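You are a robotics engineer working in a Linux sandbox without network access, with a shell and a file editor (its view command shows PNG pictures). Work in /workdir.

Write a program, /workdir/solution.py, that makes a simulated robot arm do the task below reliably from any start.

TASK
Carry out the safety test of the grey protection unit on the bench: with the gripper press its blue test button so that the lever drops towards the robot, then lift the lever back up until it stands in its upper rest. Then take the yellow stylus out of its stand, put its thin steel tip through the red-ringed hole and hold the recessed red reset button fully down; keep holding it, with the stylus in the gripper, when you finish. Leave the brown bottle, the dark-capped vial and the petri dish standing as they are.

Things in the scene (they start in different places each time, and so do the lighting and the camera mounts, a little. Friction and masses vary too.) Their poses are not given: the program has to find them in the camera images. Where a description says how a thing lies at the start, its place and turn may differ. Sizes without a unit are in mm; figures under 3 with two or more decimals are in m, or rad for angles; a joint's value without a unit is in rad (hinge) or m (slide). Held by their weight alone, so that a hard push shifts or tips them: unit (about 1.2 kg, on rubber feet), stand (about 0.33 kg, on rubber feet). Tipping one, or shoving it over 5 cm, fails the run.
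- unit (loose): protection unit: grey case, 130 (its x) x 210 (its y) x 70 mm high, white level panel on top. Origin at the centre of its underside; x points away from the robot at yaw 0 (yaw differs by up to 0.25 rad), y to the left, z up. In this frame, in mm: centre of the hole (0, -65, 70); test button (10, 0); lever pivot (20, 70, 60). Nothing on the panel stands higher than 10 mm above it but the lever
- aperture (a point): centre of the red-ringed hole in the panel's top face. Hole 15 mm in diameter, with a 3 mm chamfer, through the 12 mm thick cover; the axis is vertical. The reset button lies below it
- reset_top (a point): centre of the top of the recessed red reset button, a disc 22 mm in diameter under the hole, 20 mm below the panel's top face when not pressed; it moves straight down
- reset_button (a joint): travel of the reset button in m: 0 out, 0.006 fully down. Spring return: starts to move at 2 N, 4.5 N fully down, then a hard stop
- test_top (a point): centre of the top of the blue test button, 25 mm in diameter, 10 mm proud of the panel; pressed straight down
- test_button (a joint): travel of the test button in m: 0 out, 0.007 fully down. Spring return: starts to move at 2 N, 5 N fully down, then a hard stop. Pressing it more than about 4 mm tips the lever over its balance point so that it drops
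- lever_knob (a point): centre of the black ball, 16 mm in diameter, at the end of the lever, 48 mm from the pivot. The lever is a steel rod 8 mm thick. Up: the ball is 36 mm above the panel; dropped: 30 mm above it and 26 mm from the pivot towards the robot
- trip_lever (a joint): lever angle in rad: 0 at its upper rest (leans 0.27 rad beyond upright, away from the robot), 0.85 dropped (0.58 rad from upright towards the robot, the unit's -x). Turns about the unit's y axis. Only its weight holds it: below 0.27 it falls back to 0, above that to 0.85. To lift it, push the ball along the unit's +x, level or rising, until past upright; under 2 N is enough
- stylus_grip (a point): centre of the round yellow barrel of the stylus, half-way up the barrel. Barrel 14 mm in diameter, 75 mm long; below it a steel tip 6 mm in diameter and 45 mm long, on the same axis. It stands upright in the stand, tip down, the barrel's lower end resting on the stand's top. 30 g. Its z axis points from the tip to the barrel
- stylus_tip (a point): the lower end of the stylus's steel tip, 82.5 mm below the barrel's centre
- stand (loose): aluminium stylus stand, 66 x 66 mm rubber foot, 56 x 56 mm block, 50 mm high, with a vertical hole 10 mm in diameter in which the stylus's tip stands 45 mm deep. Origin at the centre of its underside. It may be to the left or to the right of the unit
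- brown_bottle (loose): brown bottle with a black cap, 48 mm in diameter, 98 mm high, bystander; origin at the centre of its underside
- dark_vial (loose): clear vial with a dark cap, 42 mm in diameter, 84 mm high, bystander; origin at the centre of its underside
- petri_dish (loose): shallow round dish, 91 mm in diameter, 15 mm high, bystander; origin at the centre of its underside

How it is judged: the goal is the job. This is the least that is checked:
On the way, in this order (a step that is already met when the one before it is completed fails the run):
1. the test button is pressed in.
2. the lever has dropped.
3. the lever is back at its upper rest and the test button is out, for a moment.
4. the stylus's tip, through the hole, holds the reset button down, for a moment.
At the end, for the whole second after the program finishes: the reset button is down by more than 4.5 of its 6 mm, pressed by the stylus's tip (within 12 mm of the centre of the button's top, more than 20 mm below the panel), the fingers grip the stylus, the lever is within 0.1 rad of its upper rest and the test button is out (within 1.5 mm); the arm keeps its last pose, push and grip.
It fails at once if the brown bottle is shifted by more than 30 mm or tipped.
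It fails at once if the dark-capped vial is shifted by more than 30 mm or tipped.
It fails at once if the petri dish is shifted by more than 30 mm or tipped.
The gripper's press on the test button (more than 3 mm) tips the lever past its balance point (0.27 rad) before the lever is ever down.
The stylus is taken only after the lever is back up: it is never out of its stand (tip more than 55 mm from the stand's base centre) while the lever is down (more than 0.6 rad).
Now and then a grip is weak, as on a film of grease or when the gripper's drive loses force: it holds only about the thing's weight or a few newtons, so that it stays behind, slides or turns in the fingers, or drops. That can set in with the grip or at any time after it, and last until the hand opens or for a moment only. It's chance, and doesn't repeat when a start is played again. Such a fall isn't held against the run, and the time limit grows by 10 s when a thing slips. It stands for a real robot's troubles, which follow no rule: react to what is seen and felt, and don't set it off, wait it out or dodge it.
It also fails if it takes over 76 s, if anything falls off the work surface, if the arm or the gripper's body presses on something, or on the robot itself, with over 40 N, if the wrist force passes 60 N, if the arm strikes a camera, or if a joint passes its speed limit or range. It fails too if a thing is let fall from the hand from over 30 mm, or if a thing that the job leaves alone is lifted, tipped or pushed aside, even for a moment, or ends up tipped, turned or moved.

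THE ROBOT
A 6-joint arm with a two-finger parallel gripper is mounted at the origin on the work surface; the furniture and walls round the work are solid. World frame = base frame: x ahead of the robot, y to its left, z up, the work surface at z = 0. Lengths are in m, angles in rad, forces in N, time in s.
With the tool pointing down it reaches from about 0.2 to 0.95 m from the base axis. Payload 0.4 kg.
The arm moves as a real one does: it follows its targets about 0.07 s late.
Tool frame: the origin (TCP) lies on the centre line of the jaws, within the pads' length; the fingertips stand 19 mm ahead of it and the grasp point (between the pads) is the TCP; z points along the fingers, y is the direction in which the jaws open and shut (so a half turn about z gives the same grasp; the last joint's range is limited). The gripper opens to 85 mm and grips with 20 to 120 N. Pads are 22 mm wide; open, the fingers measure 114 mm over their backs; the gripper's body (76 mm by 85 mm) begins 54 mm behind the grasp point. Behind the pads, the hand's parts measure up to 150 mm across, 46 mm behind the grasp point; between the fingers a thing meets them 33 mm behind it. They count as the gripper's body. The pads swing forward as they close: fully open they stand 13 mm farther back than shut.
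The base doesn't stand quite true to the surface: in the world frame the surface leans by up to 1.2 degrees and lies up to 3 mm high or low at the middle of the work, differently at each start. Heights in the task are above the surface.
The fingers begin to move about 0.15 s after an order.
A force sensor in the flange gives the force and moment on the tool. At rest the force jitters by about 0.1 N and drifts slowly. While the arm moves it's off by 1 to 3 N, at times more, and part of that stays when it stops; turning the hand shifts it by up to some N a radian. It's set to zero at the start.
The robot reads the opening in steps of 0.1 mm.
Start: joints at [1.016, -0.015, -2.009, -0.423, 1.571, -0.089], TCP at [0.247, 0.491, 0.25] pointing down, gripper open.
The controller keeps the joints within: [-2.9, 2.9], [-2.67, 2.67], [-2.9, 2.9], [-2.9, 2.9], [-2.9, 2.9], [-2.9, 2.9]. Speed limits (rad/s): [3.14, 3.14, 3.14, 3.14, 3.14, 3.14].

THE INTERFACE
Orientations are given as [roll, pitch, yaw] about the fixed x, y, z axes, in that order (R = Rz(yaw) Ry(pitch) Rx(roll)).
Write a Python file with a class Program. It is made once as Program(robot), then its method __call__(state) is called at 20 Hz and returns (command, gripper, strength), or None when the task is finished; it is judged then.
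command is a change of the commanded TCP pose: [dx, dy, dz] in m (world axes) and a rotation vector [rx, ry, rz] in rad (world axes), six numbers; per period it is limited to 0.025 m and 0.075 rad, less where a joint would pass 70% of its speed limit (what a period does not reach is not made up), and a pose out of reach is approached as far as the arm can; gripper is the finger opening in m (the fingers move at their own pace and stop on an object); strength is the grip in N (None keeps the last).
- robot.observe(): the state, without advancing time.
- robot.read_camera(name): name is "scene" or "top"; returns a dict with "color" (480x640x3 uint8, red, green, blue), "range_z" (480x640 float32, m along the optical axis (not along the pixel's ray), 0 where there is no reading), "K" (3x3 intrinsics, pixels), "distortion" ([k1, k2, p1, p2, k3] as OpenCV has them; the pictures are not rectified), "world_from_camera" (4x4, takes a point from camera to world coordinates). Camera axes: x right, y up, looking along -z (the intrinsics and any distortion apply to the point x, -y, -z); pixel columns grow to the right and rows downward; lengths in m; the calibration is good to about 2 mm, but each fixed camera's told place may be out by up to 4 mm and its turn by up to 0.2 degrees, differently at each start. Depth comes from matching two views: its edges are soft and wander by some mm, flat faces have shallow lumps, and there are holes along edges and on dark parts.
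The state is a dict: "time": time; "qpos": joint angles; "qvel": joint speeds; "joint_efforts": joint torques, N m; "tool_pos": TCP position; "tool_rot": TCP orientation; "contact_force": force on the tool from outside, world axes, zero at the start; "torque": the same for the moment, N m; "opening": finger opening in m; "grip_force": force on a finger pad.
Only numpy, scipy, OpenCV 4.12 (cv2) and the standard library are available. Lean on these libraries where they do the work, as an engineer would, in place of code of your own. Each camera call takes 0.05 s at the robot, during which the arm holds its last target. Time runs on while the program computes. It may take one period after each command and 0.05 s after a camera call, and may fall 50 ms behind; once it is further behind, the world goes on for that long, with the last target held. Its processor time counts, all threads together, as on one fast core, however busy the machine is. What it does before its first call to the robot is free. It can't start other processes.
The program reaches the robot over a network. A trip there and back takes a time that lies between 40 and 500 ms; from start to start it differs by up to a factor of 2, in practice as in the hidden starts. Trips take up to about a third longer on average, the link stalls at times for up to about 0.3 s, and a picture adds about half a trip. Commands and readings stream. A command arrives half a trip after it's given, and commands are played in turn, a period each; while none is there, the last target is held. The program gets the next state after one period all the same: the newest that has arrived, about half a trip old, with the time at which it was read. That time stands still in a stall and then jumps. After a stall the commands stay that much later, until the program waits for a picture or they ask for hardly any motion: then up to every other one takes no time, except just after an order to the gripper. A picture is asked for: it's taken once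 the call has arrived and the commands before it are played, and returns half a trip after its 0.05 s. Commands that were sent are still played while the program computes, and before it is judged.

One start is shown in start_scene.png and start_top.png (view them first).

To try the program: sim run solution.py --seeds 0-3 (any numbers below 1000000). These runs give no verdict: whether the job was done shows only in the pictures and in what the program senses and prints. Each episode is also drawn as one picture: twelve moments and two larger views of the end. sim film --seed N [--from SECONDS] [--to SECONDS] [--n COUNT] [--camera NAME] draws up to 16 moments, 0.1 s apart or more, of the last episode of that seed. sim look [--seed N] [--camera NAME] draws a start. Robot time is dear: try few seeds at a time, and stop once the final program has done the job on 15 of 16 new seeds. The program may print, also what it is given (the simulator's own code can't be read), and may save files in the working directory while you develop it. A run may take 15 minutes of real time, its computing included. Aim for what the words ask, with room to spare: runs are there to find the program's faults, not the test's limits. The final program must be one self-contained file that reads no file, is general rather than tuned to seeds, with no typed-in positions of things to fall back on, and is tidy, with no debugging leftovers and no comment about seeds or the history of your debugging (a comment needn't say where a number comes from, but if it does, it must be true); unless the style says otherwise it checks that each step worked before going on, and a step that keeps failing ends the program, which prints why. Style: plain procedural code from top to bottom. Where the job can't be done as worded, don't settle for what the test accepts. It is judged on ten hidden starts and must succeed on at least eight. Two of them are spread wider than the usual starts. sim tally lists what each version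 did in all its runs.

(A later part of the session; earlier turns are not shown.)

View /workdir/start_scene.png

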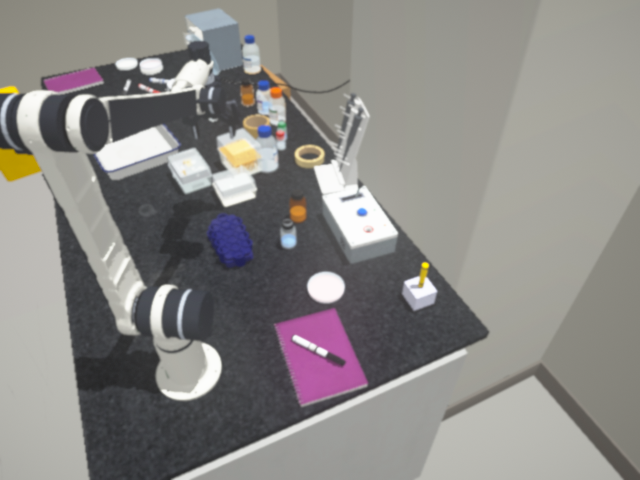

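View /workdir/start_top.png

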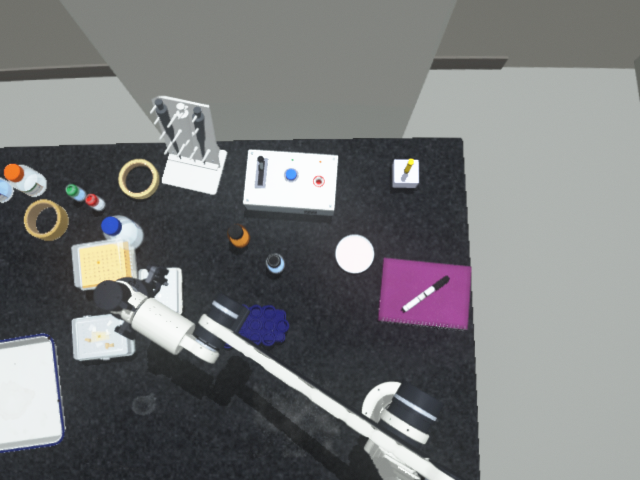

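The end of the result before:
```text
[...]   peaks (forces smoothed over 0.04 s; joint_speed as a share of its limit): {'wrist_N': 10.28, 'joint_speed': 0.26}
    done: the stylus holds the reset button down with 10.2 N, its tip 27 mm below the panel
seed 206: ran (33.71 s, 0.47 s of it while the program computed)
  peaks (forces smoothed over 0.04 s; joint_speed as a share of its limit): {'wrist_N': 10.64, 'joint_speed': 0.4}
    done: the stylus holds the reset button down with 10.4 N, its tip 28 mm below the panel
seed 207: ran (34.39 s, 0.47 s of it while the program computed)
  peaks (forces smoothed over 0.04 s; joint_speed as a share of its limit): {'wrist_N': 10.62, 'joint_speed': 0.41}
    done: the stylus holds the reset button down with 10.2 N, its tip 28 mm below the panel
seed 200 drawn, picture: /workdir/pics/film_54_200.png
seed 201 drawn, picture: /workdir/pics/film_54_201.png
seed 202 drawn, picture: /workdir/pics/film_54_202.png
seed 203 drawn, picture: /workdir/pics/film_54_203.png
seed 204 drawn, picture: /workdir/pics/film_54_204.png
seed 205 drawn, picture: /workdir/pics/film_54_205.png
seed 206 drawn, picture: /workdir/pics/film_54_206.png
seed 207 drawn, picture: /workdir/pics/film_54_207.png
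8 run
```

```bash
cd /workdir; sim run solution.py --seeds 208-215 | grep -v -e printed -e drawn; python3 - <<'E'
import cv2,glob,numpy as np
T=[]
for s in range(200,216):
    im=cv2.imread(sorted(glob.glob('pics/film_*_%d.png'%s))[-1]);a=im[790:1010,200:470];b=im[820:1040,820:1090]
    t=np.hstack([a,b]);cv2.putText(t,str(s),(3,15),0,.6,(0,255,255),2);T.append(t)
for k in (0,1): cv2.imwrite('ab'[k]+'.png',cv2.resize(np.vstack([np.hstack(T[i:i+2]) for i in range(8*k,8*k+8,2)]),None,fx=1.8,fy=1.8,interpolation=cv2.INTER_CUBIC))
E
```

View /workdir/a.png

View /workdir/b.png

```text
seed 208: ran (35.33 s, 0.52 s of it while the program computed)
  peaks (forces smoothed over 0.04 s; joint_speed as a share of its limit): {'wrist_N': 10.54, 'joint_speed': 0.25}
    the grip is weak or empty
    done: the stylus holds the reset button down with 10.6 N, its tip 27 mm below the panel
seed 209: ran (34.6 s, 0.82 s of it while the program computed)
  peaks (forces smoothed over 0.04 s; joint_speed as a share of its limit): {'wrist_N': 11.61, 'joint_speed': 0.56}
    done: the stylus holds the reset button down with 10.5 N, its tip 31 mm below the panel
seed 210: ran (33.62 s, 0.52 s of it while the program computed)
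  peaks (forces smoothed over 0.04 s; joint_speed as a share of its limit): {'wrist_N': 12.32, 'joint_speed': 0.25}
    done: the stylus holds the reset button down with 10.4 N, its tip 27 mm below the panel
seed 211: ran (32.29 s, 0.57 s of it while the program computed)
  peaks (forces smoothed over 0.04 s; joint_speed as a share of its limit): {'wrist_N': 10.9, 'joint_speed': 0.22}
    done: the stylus holds the reset button down with 10.2 N, its tip 27 mm below the panel
seed 212: ran (34.29 s, 0.46 s of it while the program computed)
  peaks (forces smoothed over 0.04 s; joint_speed as a share of its limit): {'wrist_N': 10.63, 'joint_speed': 0.39}
    done: the stylus holds the reset button down with 10.3 N, its tip 27 mm below the panel
seed 213: ran (32.63 s, 0.47 s of it while the program computed)
  peaks (forces smoothed over 0.04 s; joint_speed as a share of its limit): {'wrist_N': 10.25, 'joint_speed': 0.22}
    done: the stylus holds the reset button down with 10.2 N, its tip 28 mm below the panel
seed 214: ran (32.86 s, 0.45 s of it while the program computed)
  peaks (forces smoothed over 0.04 s; joint_speed as a share of its limit): {'wrist_N': 11.72, 'joint_speed': 0.53}
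    done: the stylus holds the reset button down with 10.4 N, its tip 27 mm below the panel
seed 215: ran (34.12 s, 0.49 s of it while the program computed)
  peaks (forces smoothed over 0.04 s; joint_speed as a share of its limit): {'wrist_N': 11.22, 'joint_speed': 0.26}
    done: the stylus holds the reset button down with 10.5 N, its tip 27 mm below the panel
8 run
```

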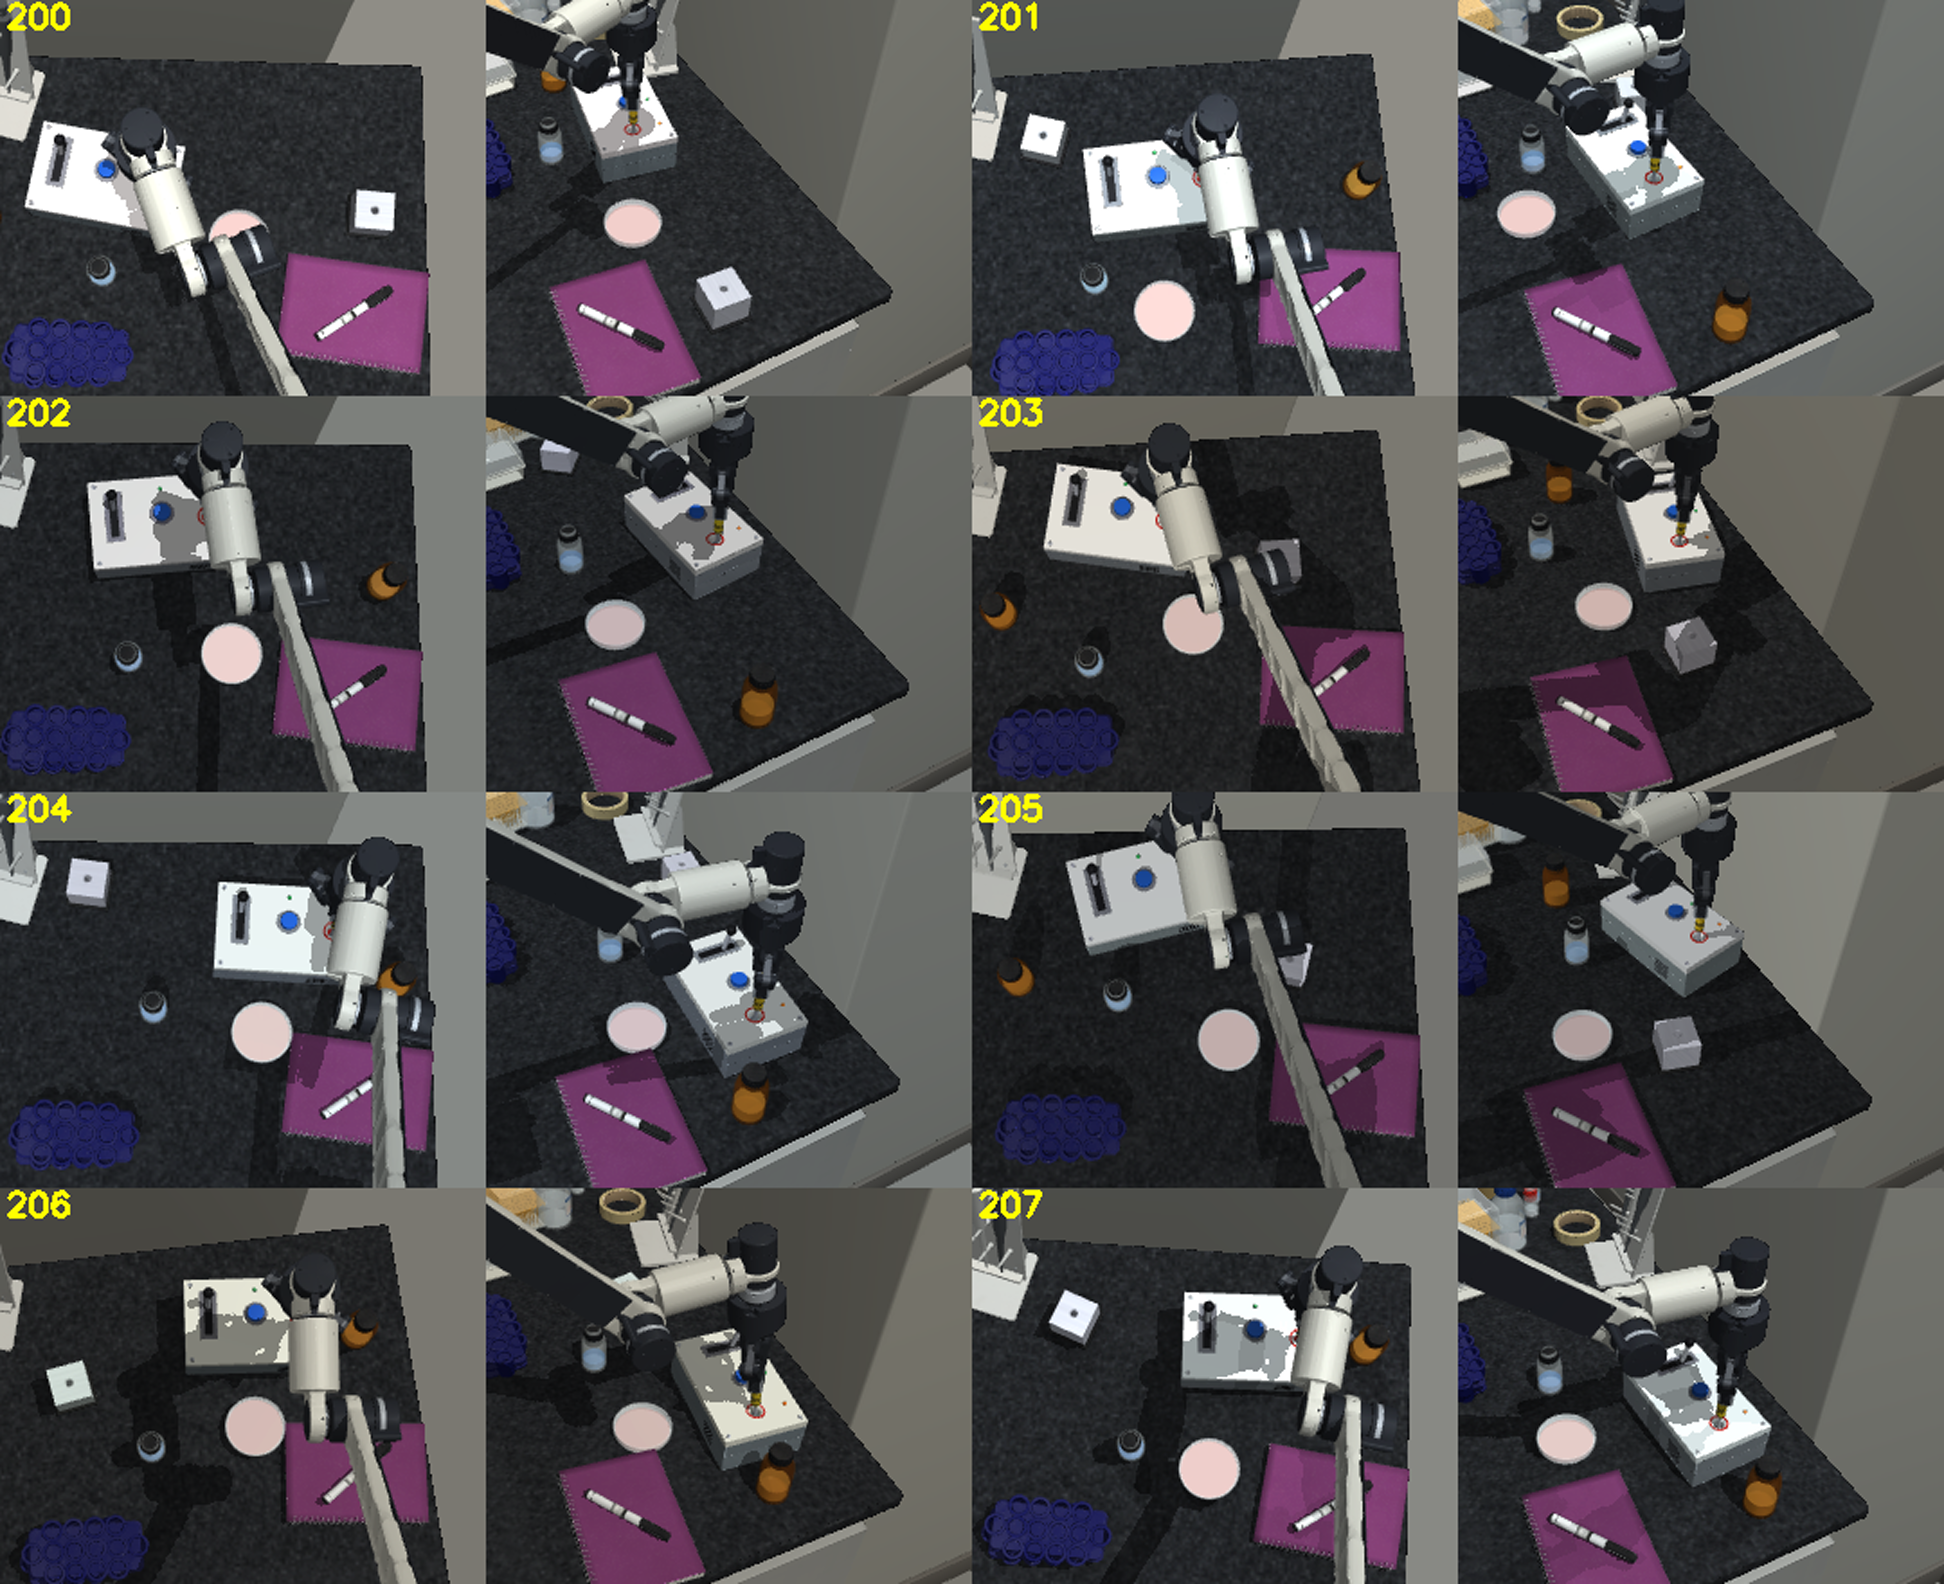

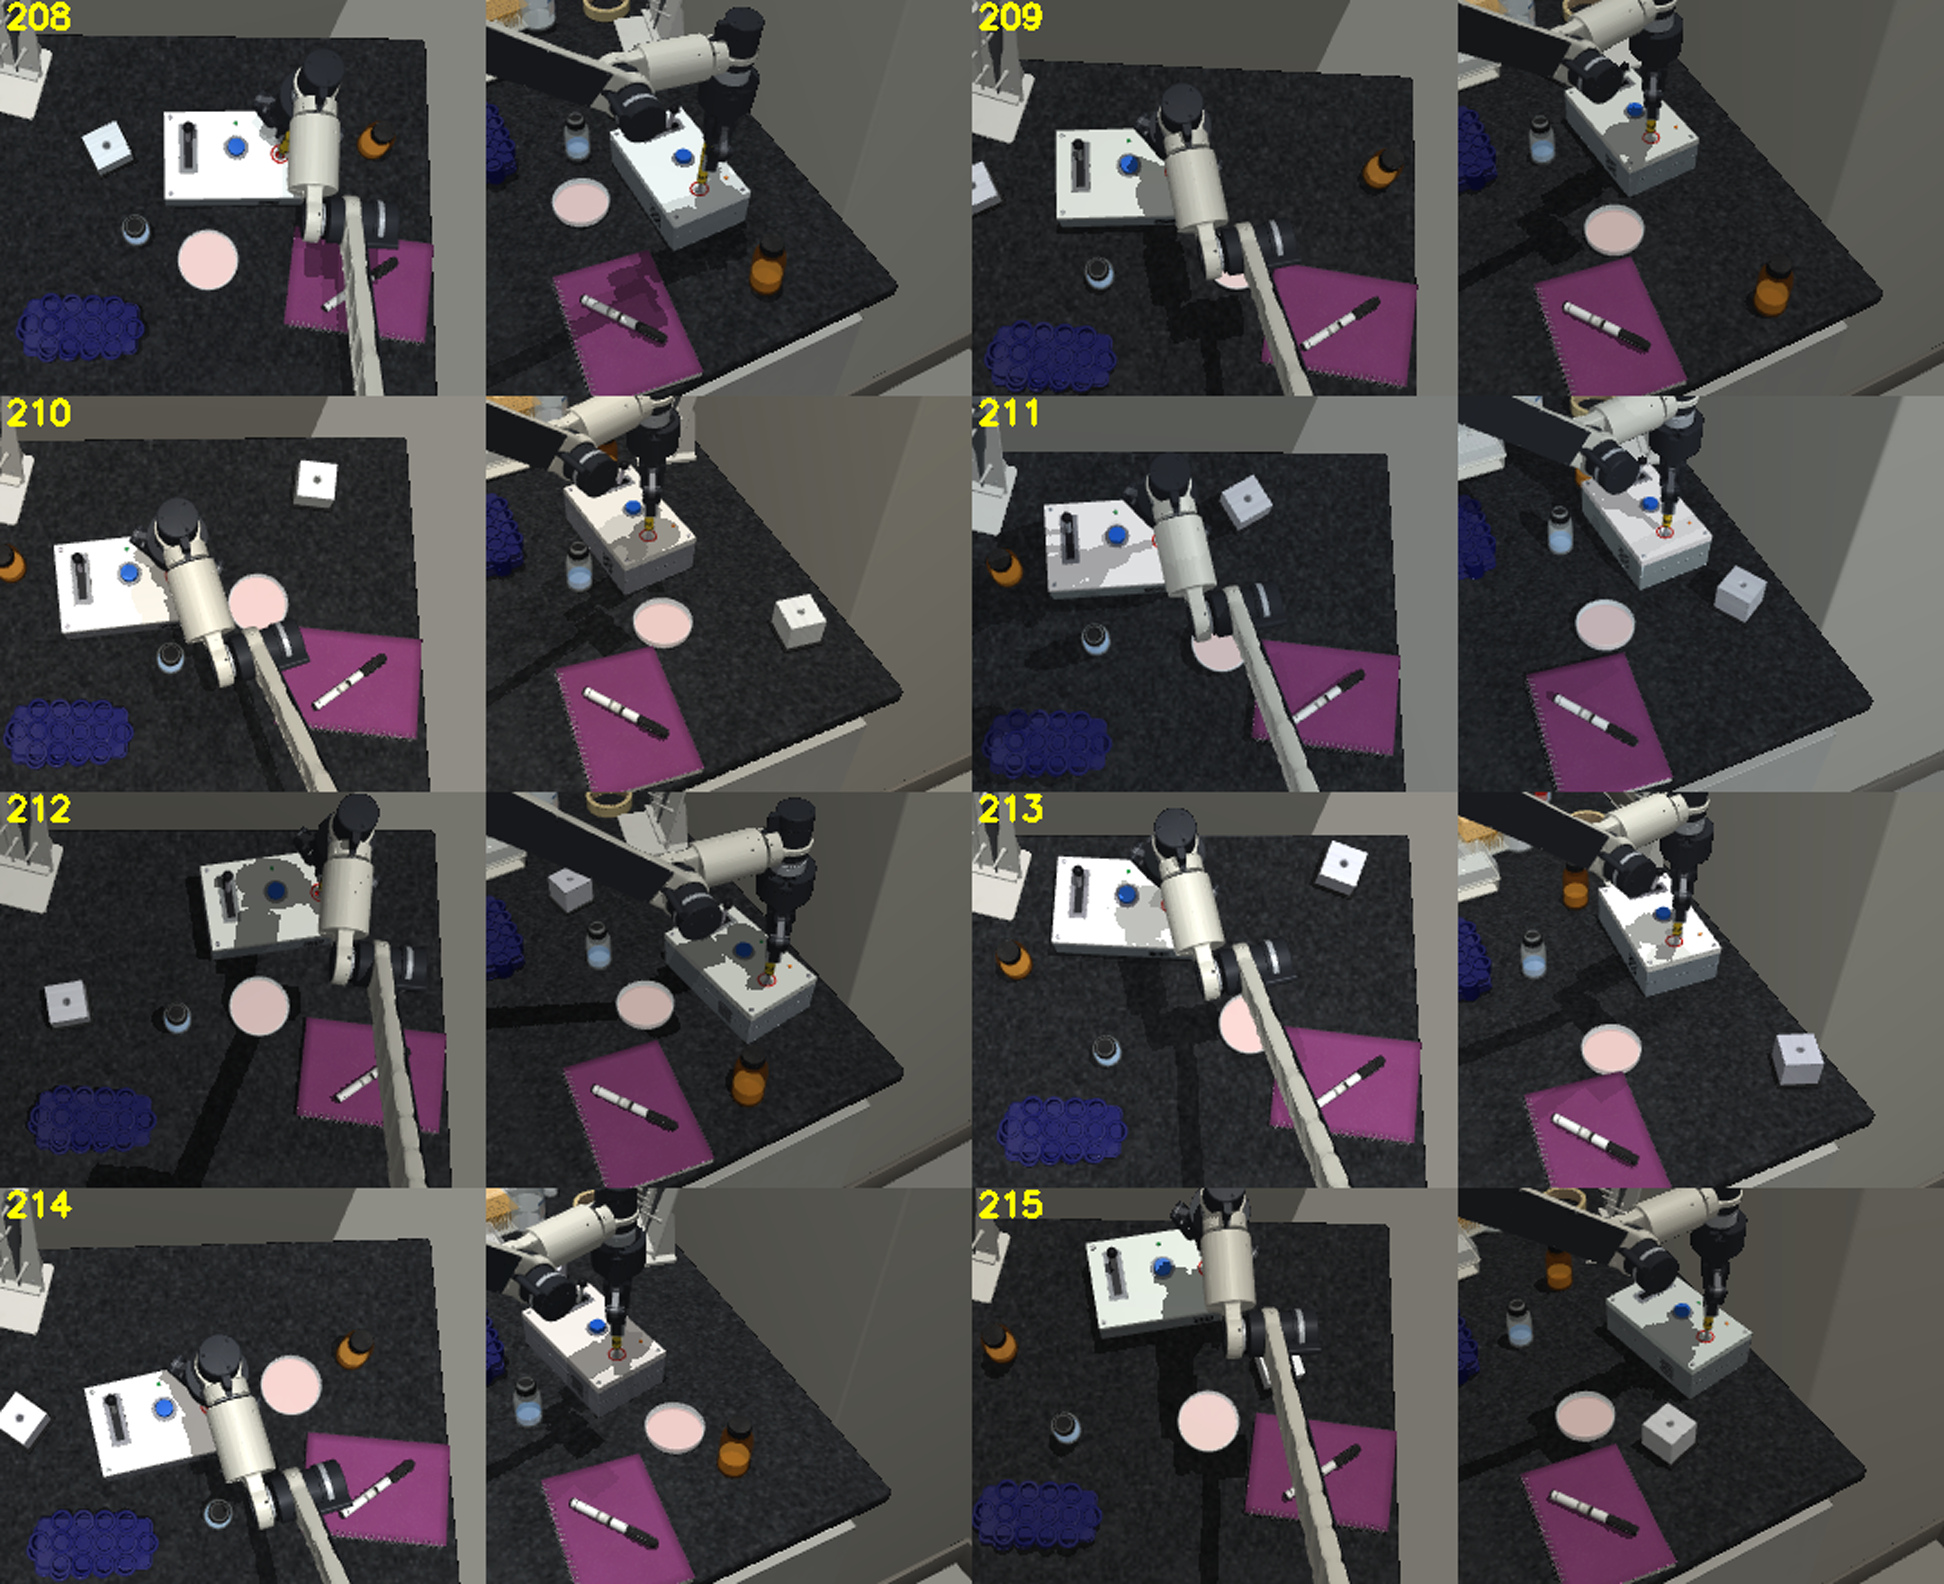

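```bash
cd /workdir; sim film --seed 208 --from 19 --to 35.3 --n 9; sim tally; grep -n -i -E "seed|open\(|pickle|debug" solution.py; mkdir -p dev_files; mv *.py ex data a.png b.png *_all.png dev_files/; mv dev_files/solution.py .; ls; cp "$(ls -t pics/* | head -1)" /tmp/f.png
```

View /tmp/f.png

```text
picture: /workdir/pics/part_0_208.png
version 1, cap.py: 12 runs, on seeds 0-11; peak wrist force 0 N, highest fall 0 mm, largest shift of a thing to be left alone 0 mm
version 2, e1.py: 1 runs, on seeds 0; peak wrist force 22 N, highest fall 0 mm, largest shift of a thing to be left alone 0 mm
version 3, dev.py: 3 runs, on seeds 0-2; peak wrist force 33 N, highest fall 0 mm, largest shift of a thing to be left alone 0 mm
version 4, dev.py: 6 runs, on seeds 1,3-7; peak wrist force 11 N, highest fall 1 mm, largest shift of a thing to be left alone 2 mm
version 5, dev.py: 8 runs, on seeds 2,4,12-17; peak wrist force 12 N, highest fall 0 mm, largest shift of a thing to be left alone 2 mm
version 6, devdrop.py: 4 runs, on seeds 12,14,20-21; peak wrist force 11 N, highest fall 209 mm, largest shift of a thing to be left alone 3 mm
version 7, devdrop.py: 4 runs, on seeds 12,14,20-21; peak wrist force 11 N, highest fall 119 mm, largest shift of a thing to be left alone 3 mm
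version 8, dev.py: 8 runs, on seeds 100-107; peak wrist force 15 N, highest fall 0 mm, largest shift of a thing to be left alone 3 mm
version 9, solution.py as it stands: 16 runs, on seeds 200-215; peak wrist force 13 N, highest fall 0 mm, largest shift of a thing to be left alone 3 mm
dev_files
pics
solution.py
start_scene.png
start_top.png
```

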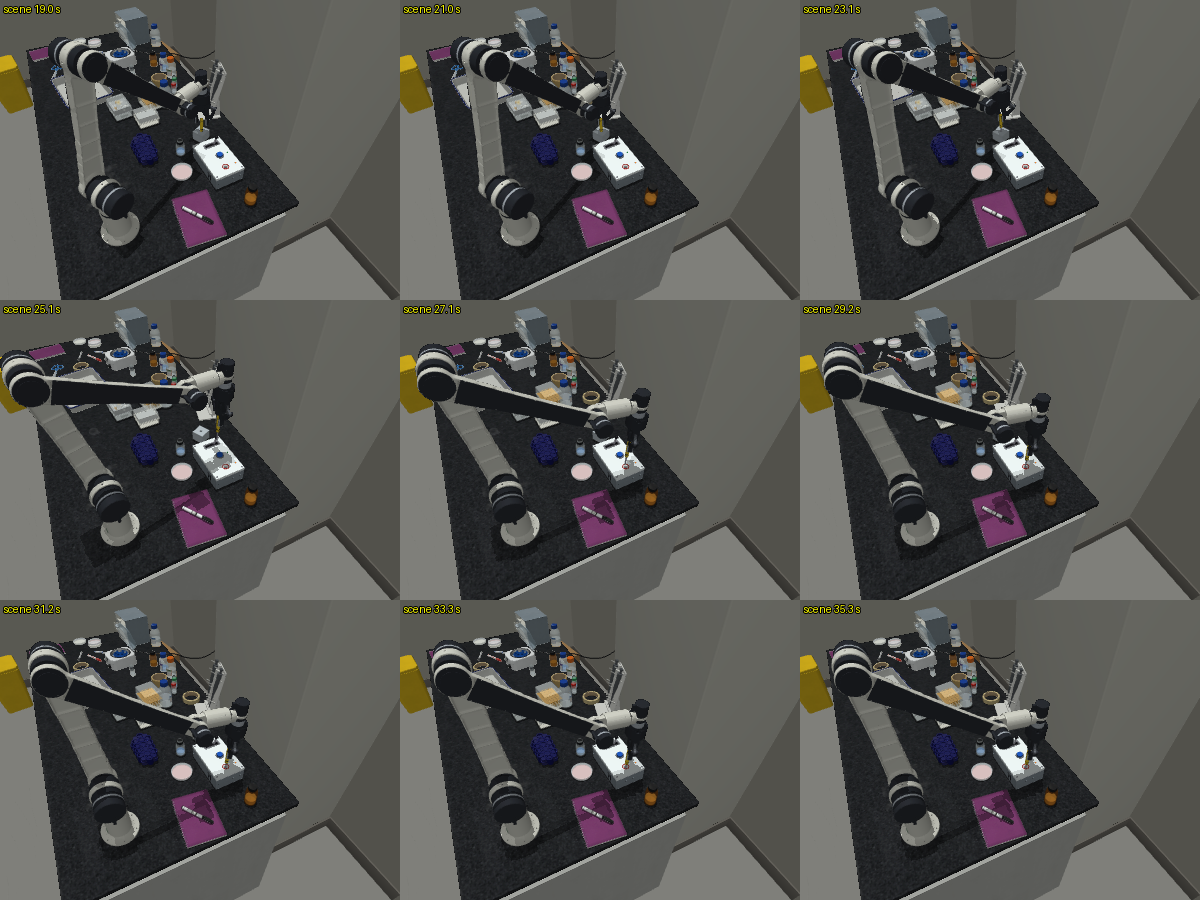

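```bash
cd /workdir; python3 - <<'E'
import pickle,numpy as np,cv2
T=[]
for f in (2055,2057,2059,2060,2093,2096,2109,2118):
    L=pickle.load(open('dev_files/ex/r%d.pkl'%f,'rb'))
    a,b=[cv2.cvtColor(P['top']['color'],cv2.COLOR_RGB2GRAY)[110:310,140:470] for P in (L['pics'][0][0],L['end'])]
    T.append(cv2.resize(np.dstack([a,a,b]),None,fx=2.6,fy=2.6,interpolation=cv2.INTER_CUBIC))
cv2.imwrite('/tmp/f.png',np.vstack([np.hstack(T[i:i+2]) for i in range(0,8,2)]))
E
rm -rf __pycache__
```

View /tmp/f.png

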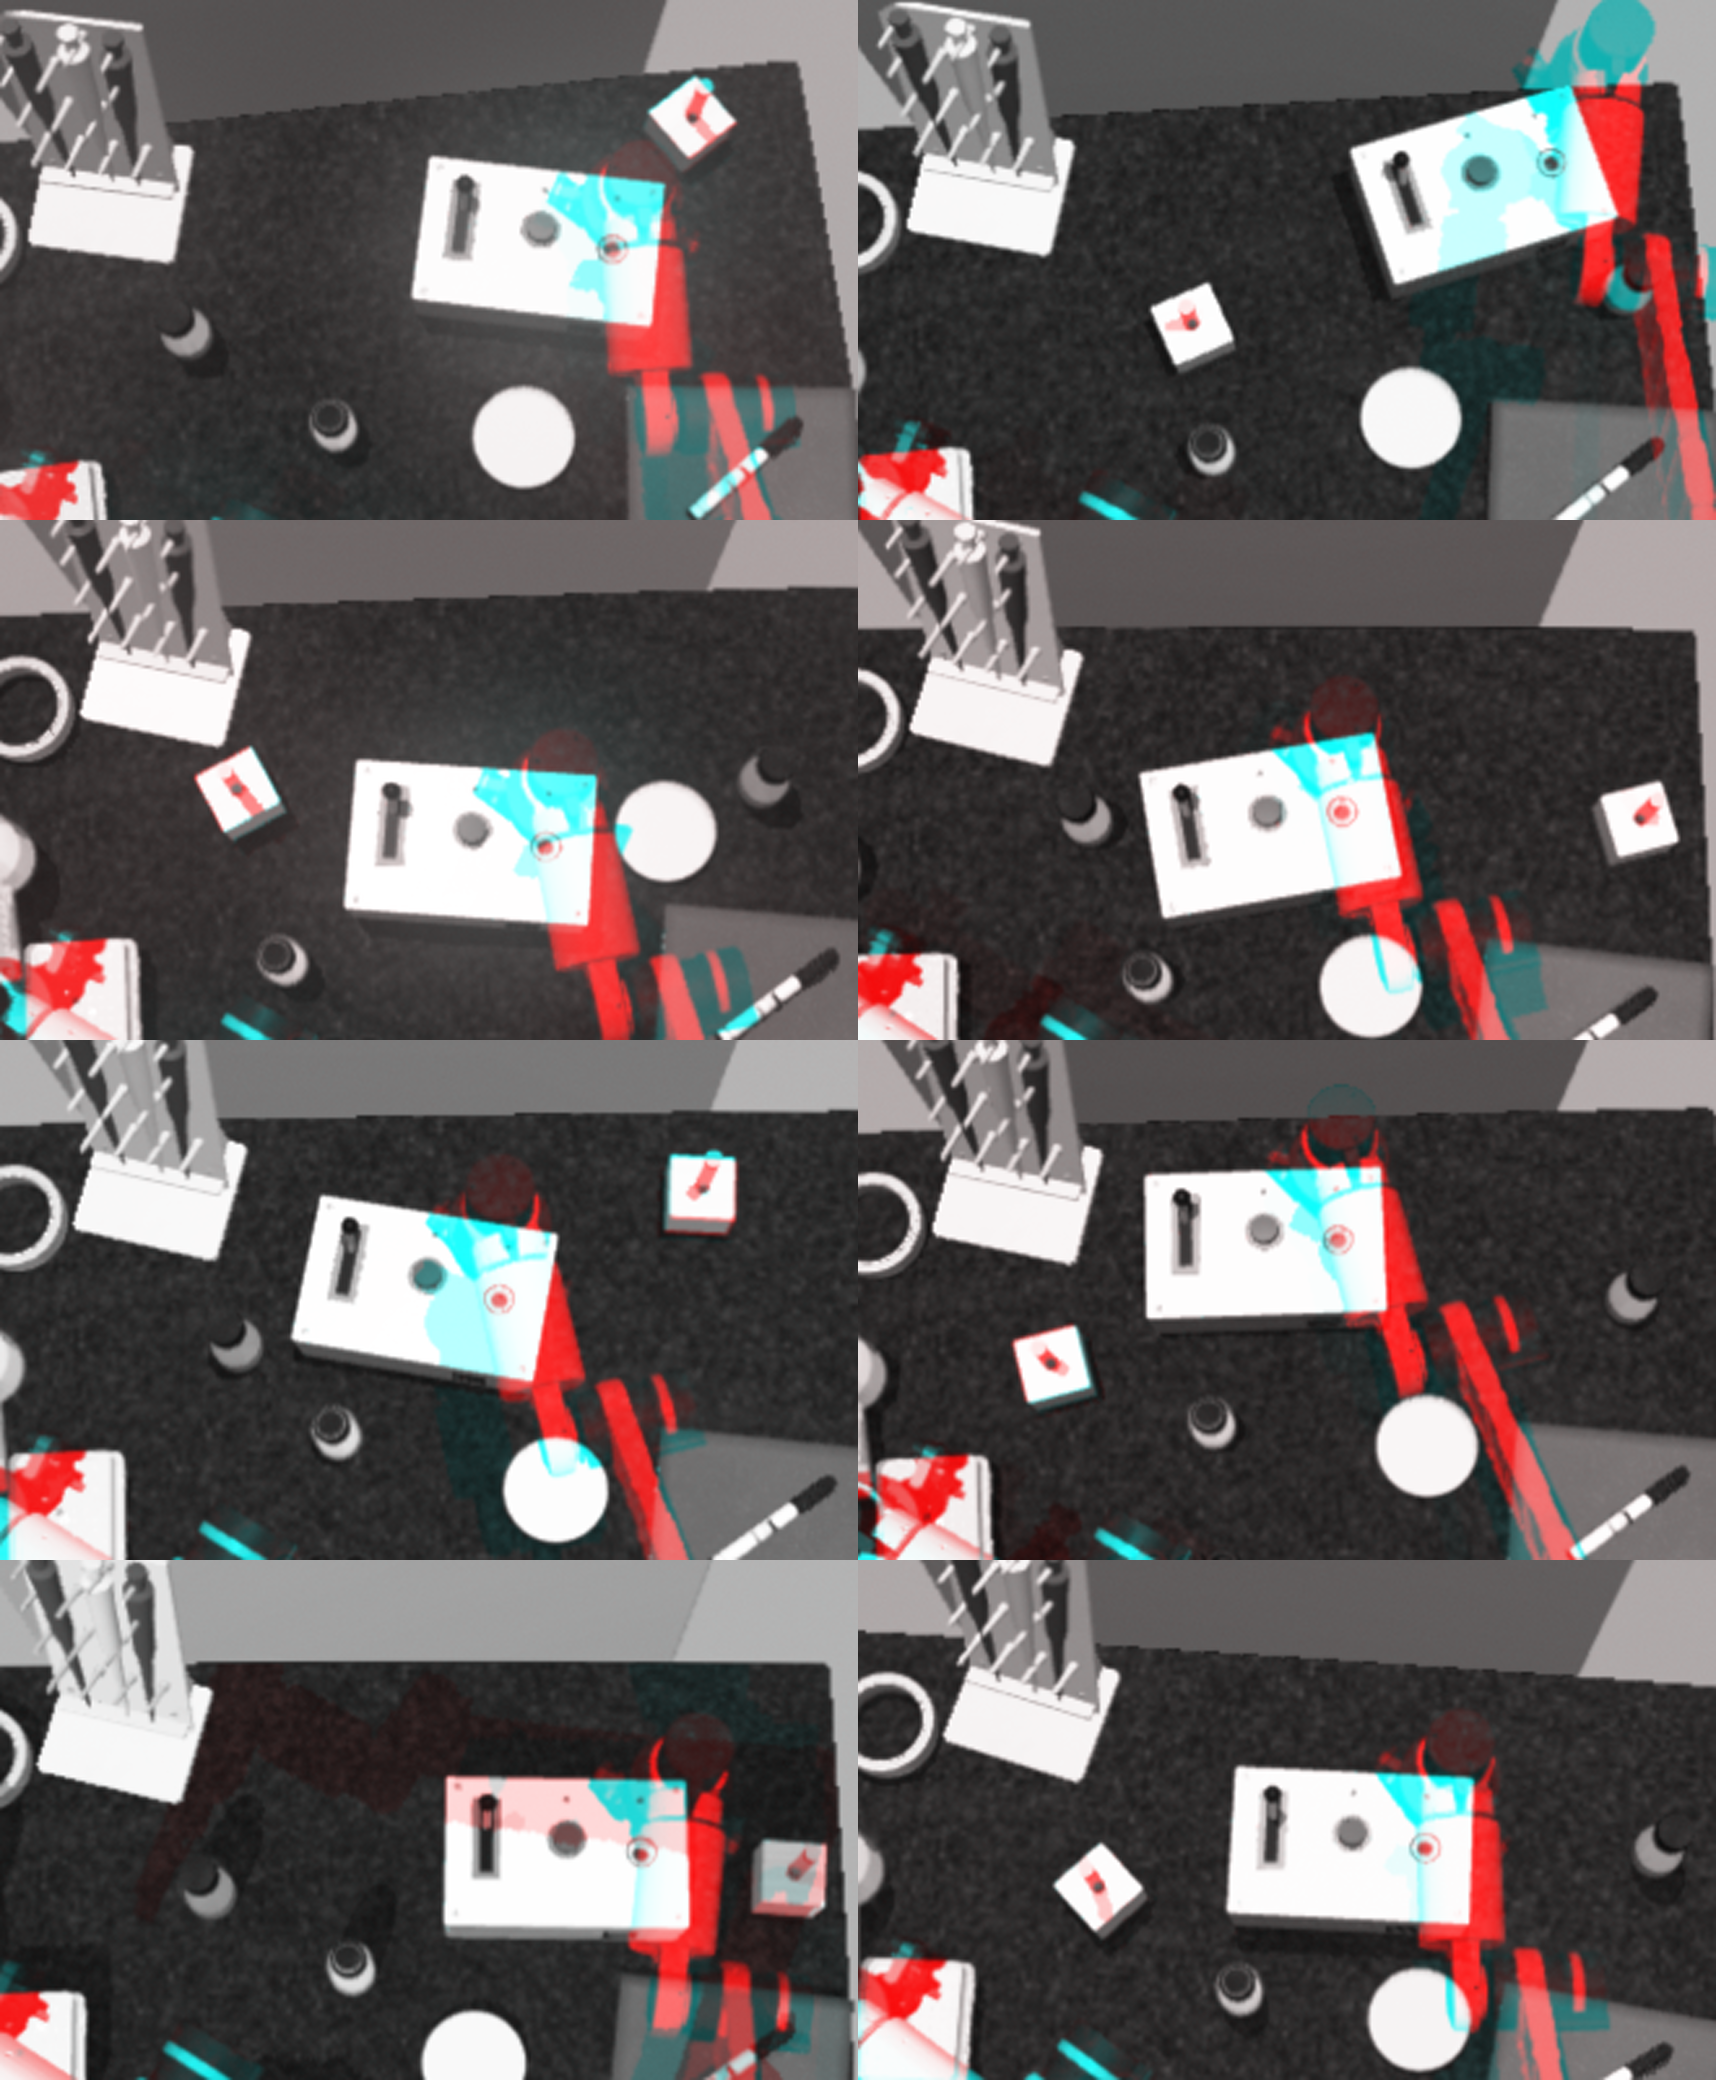

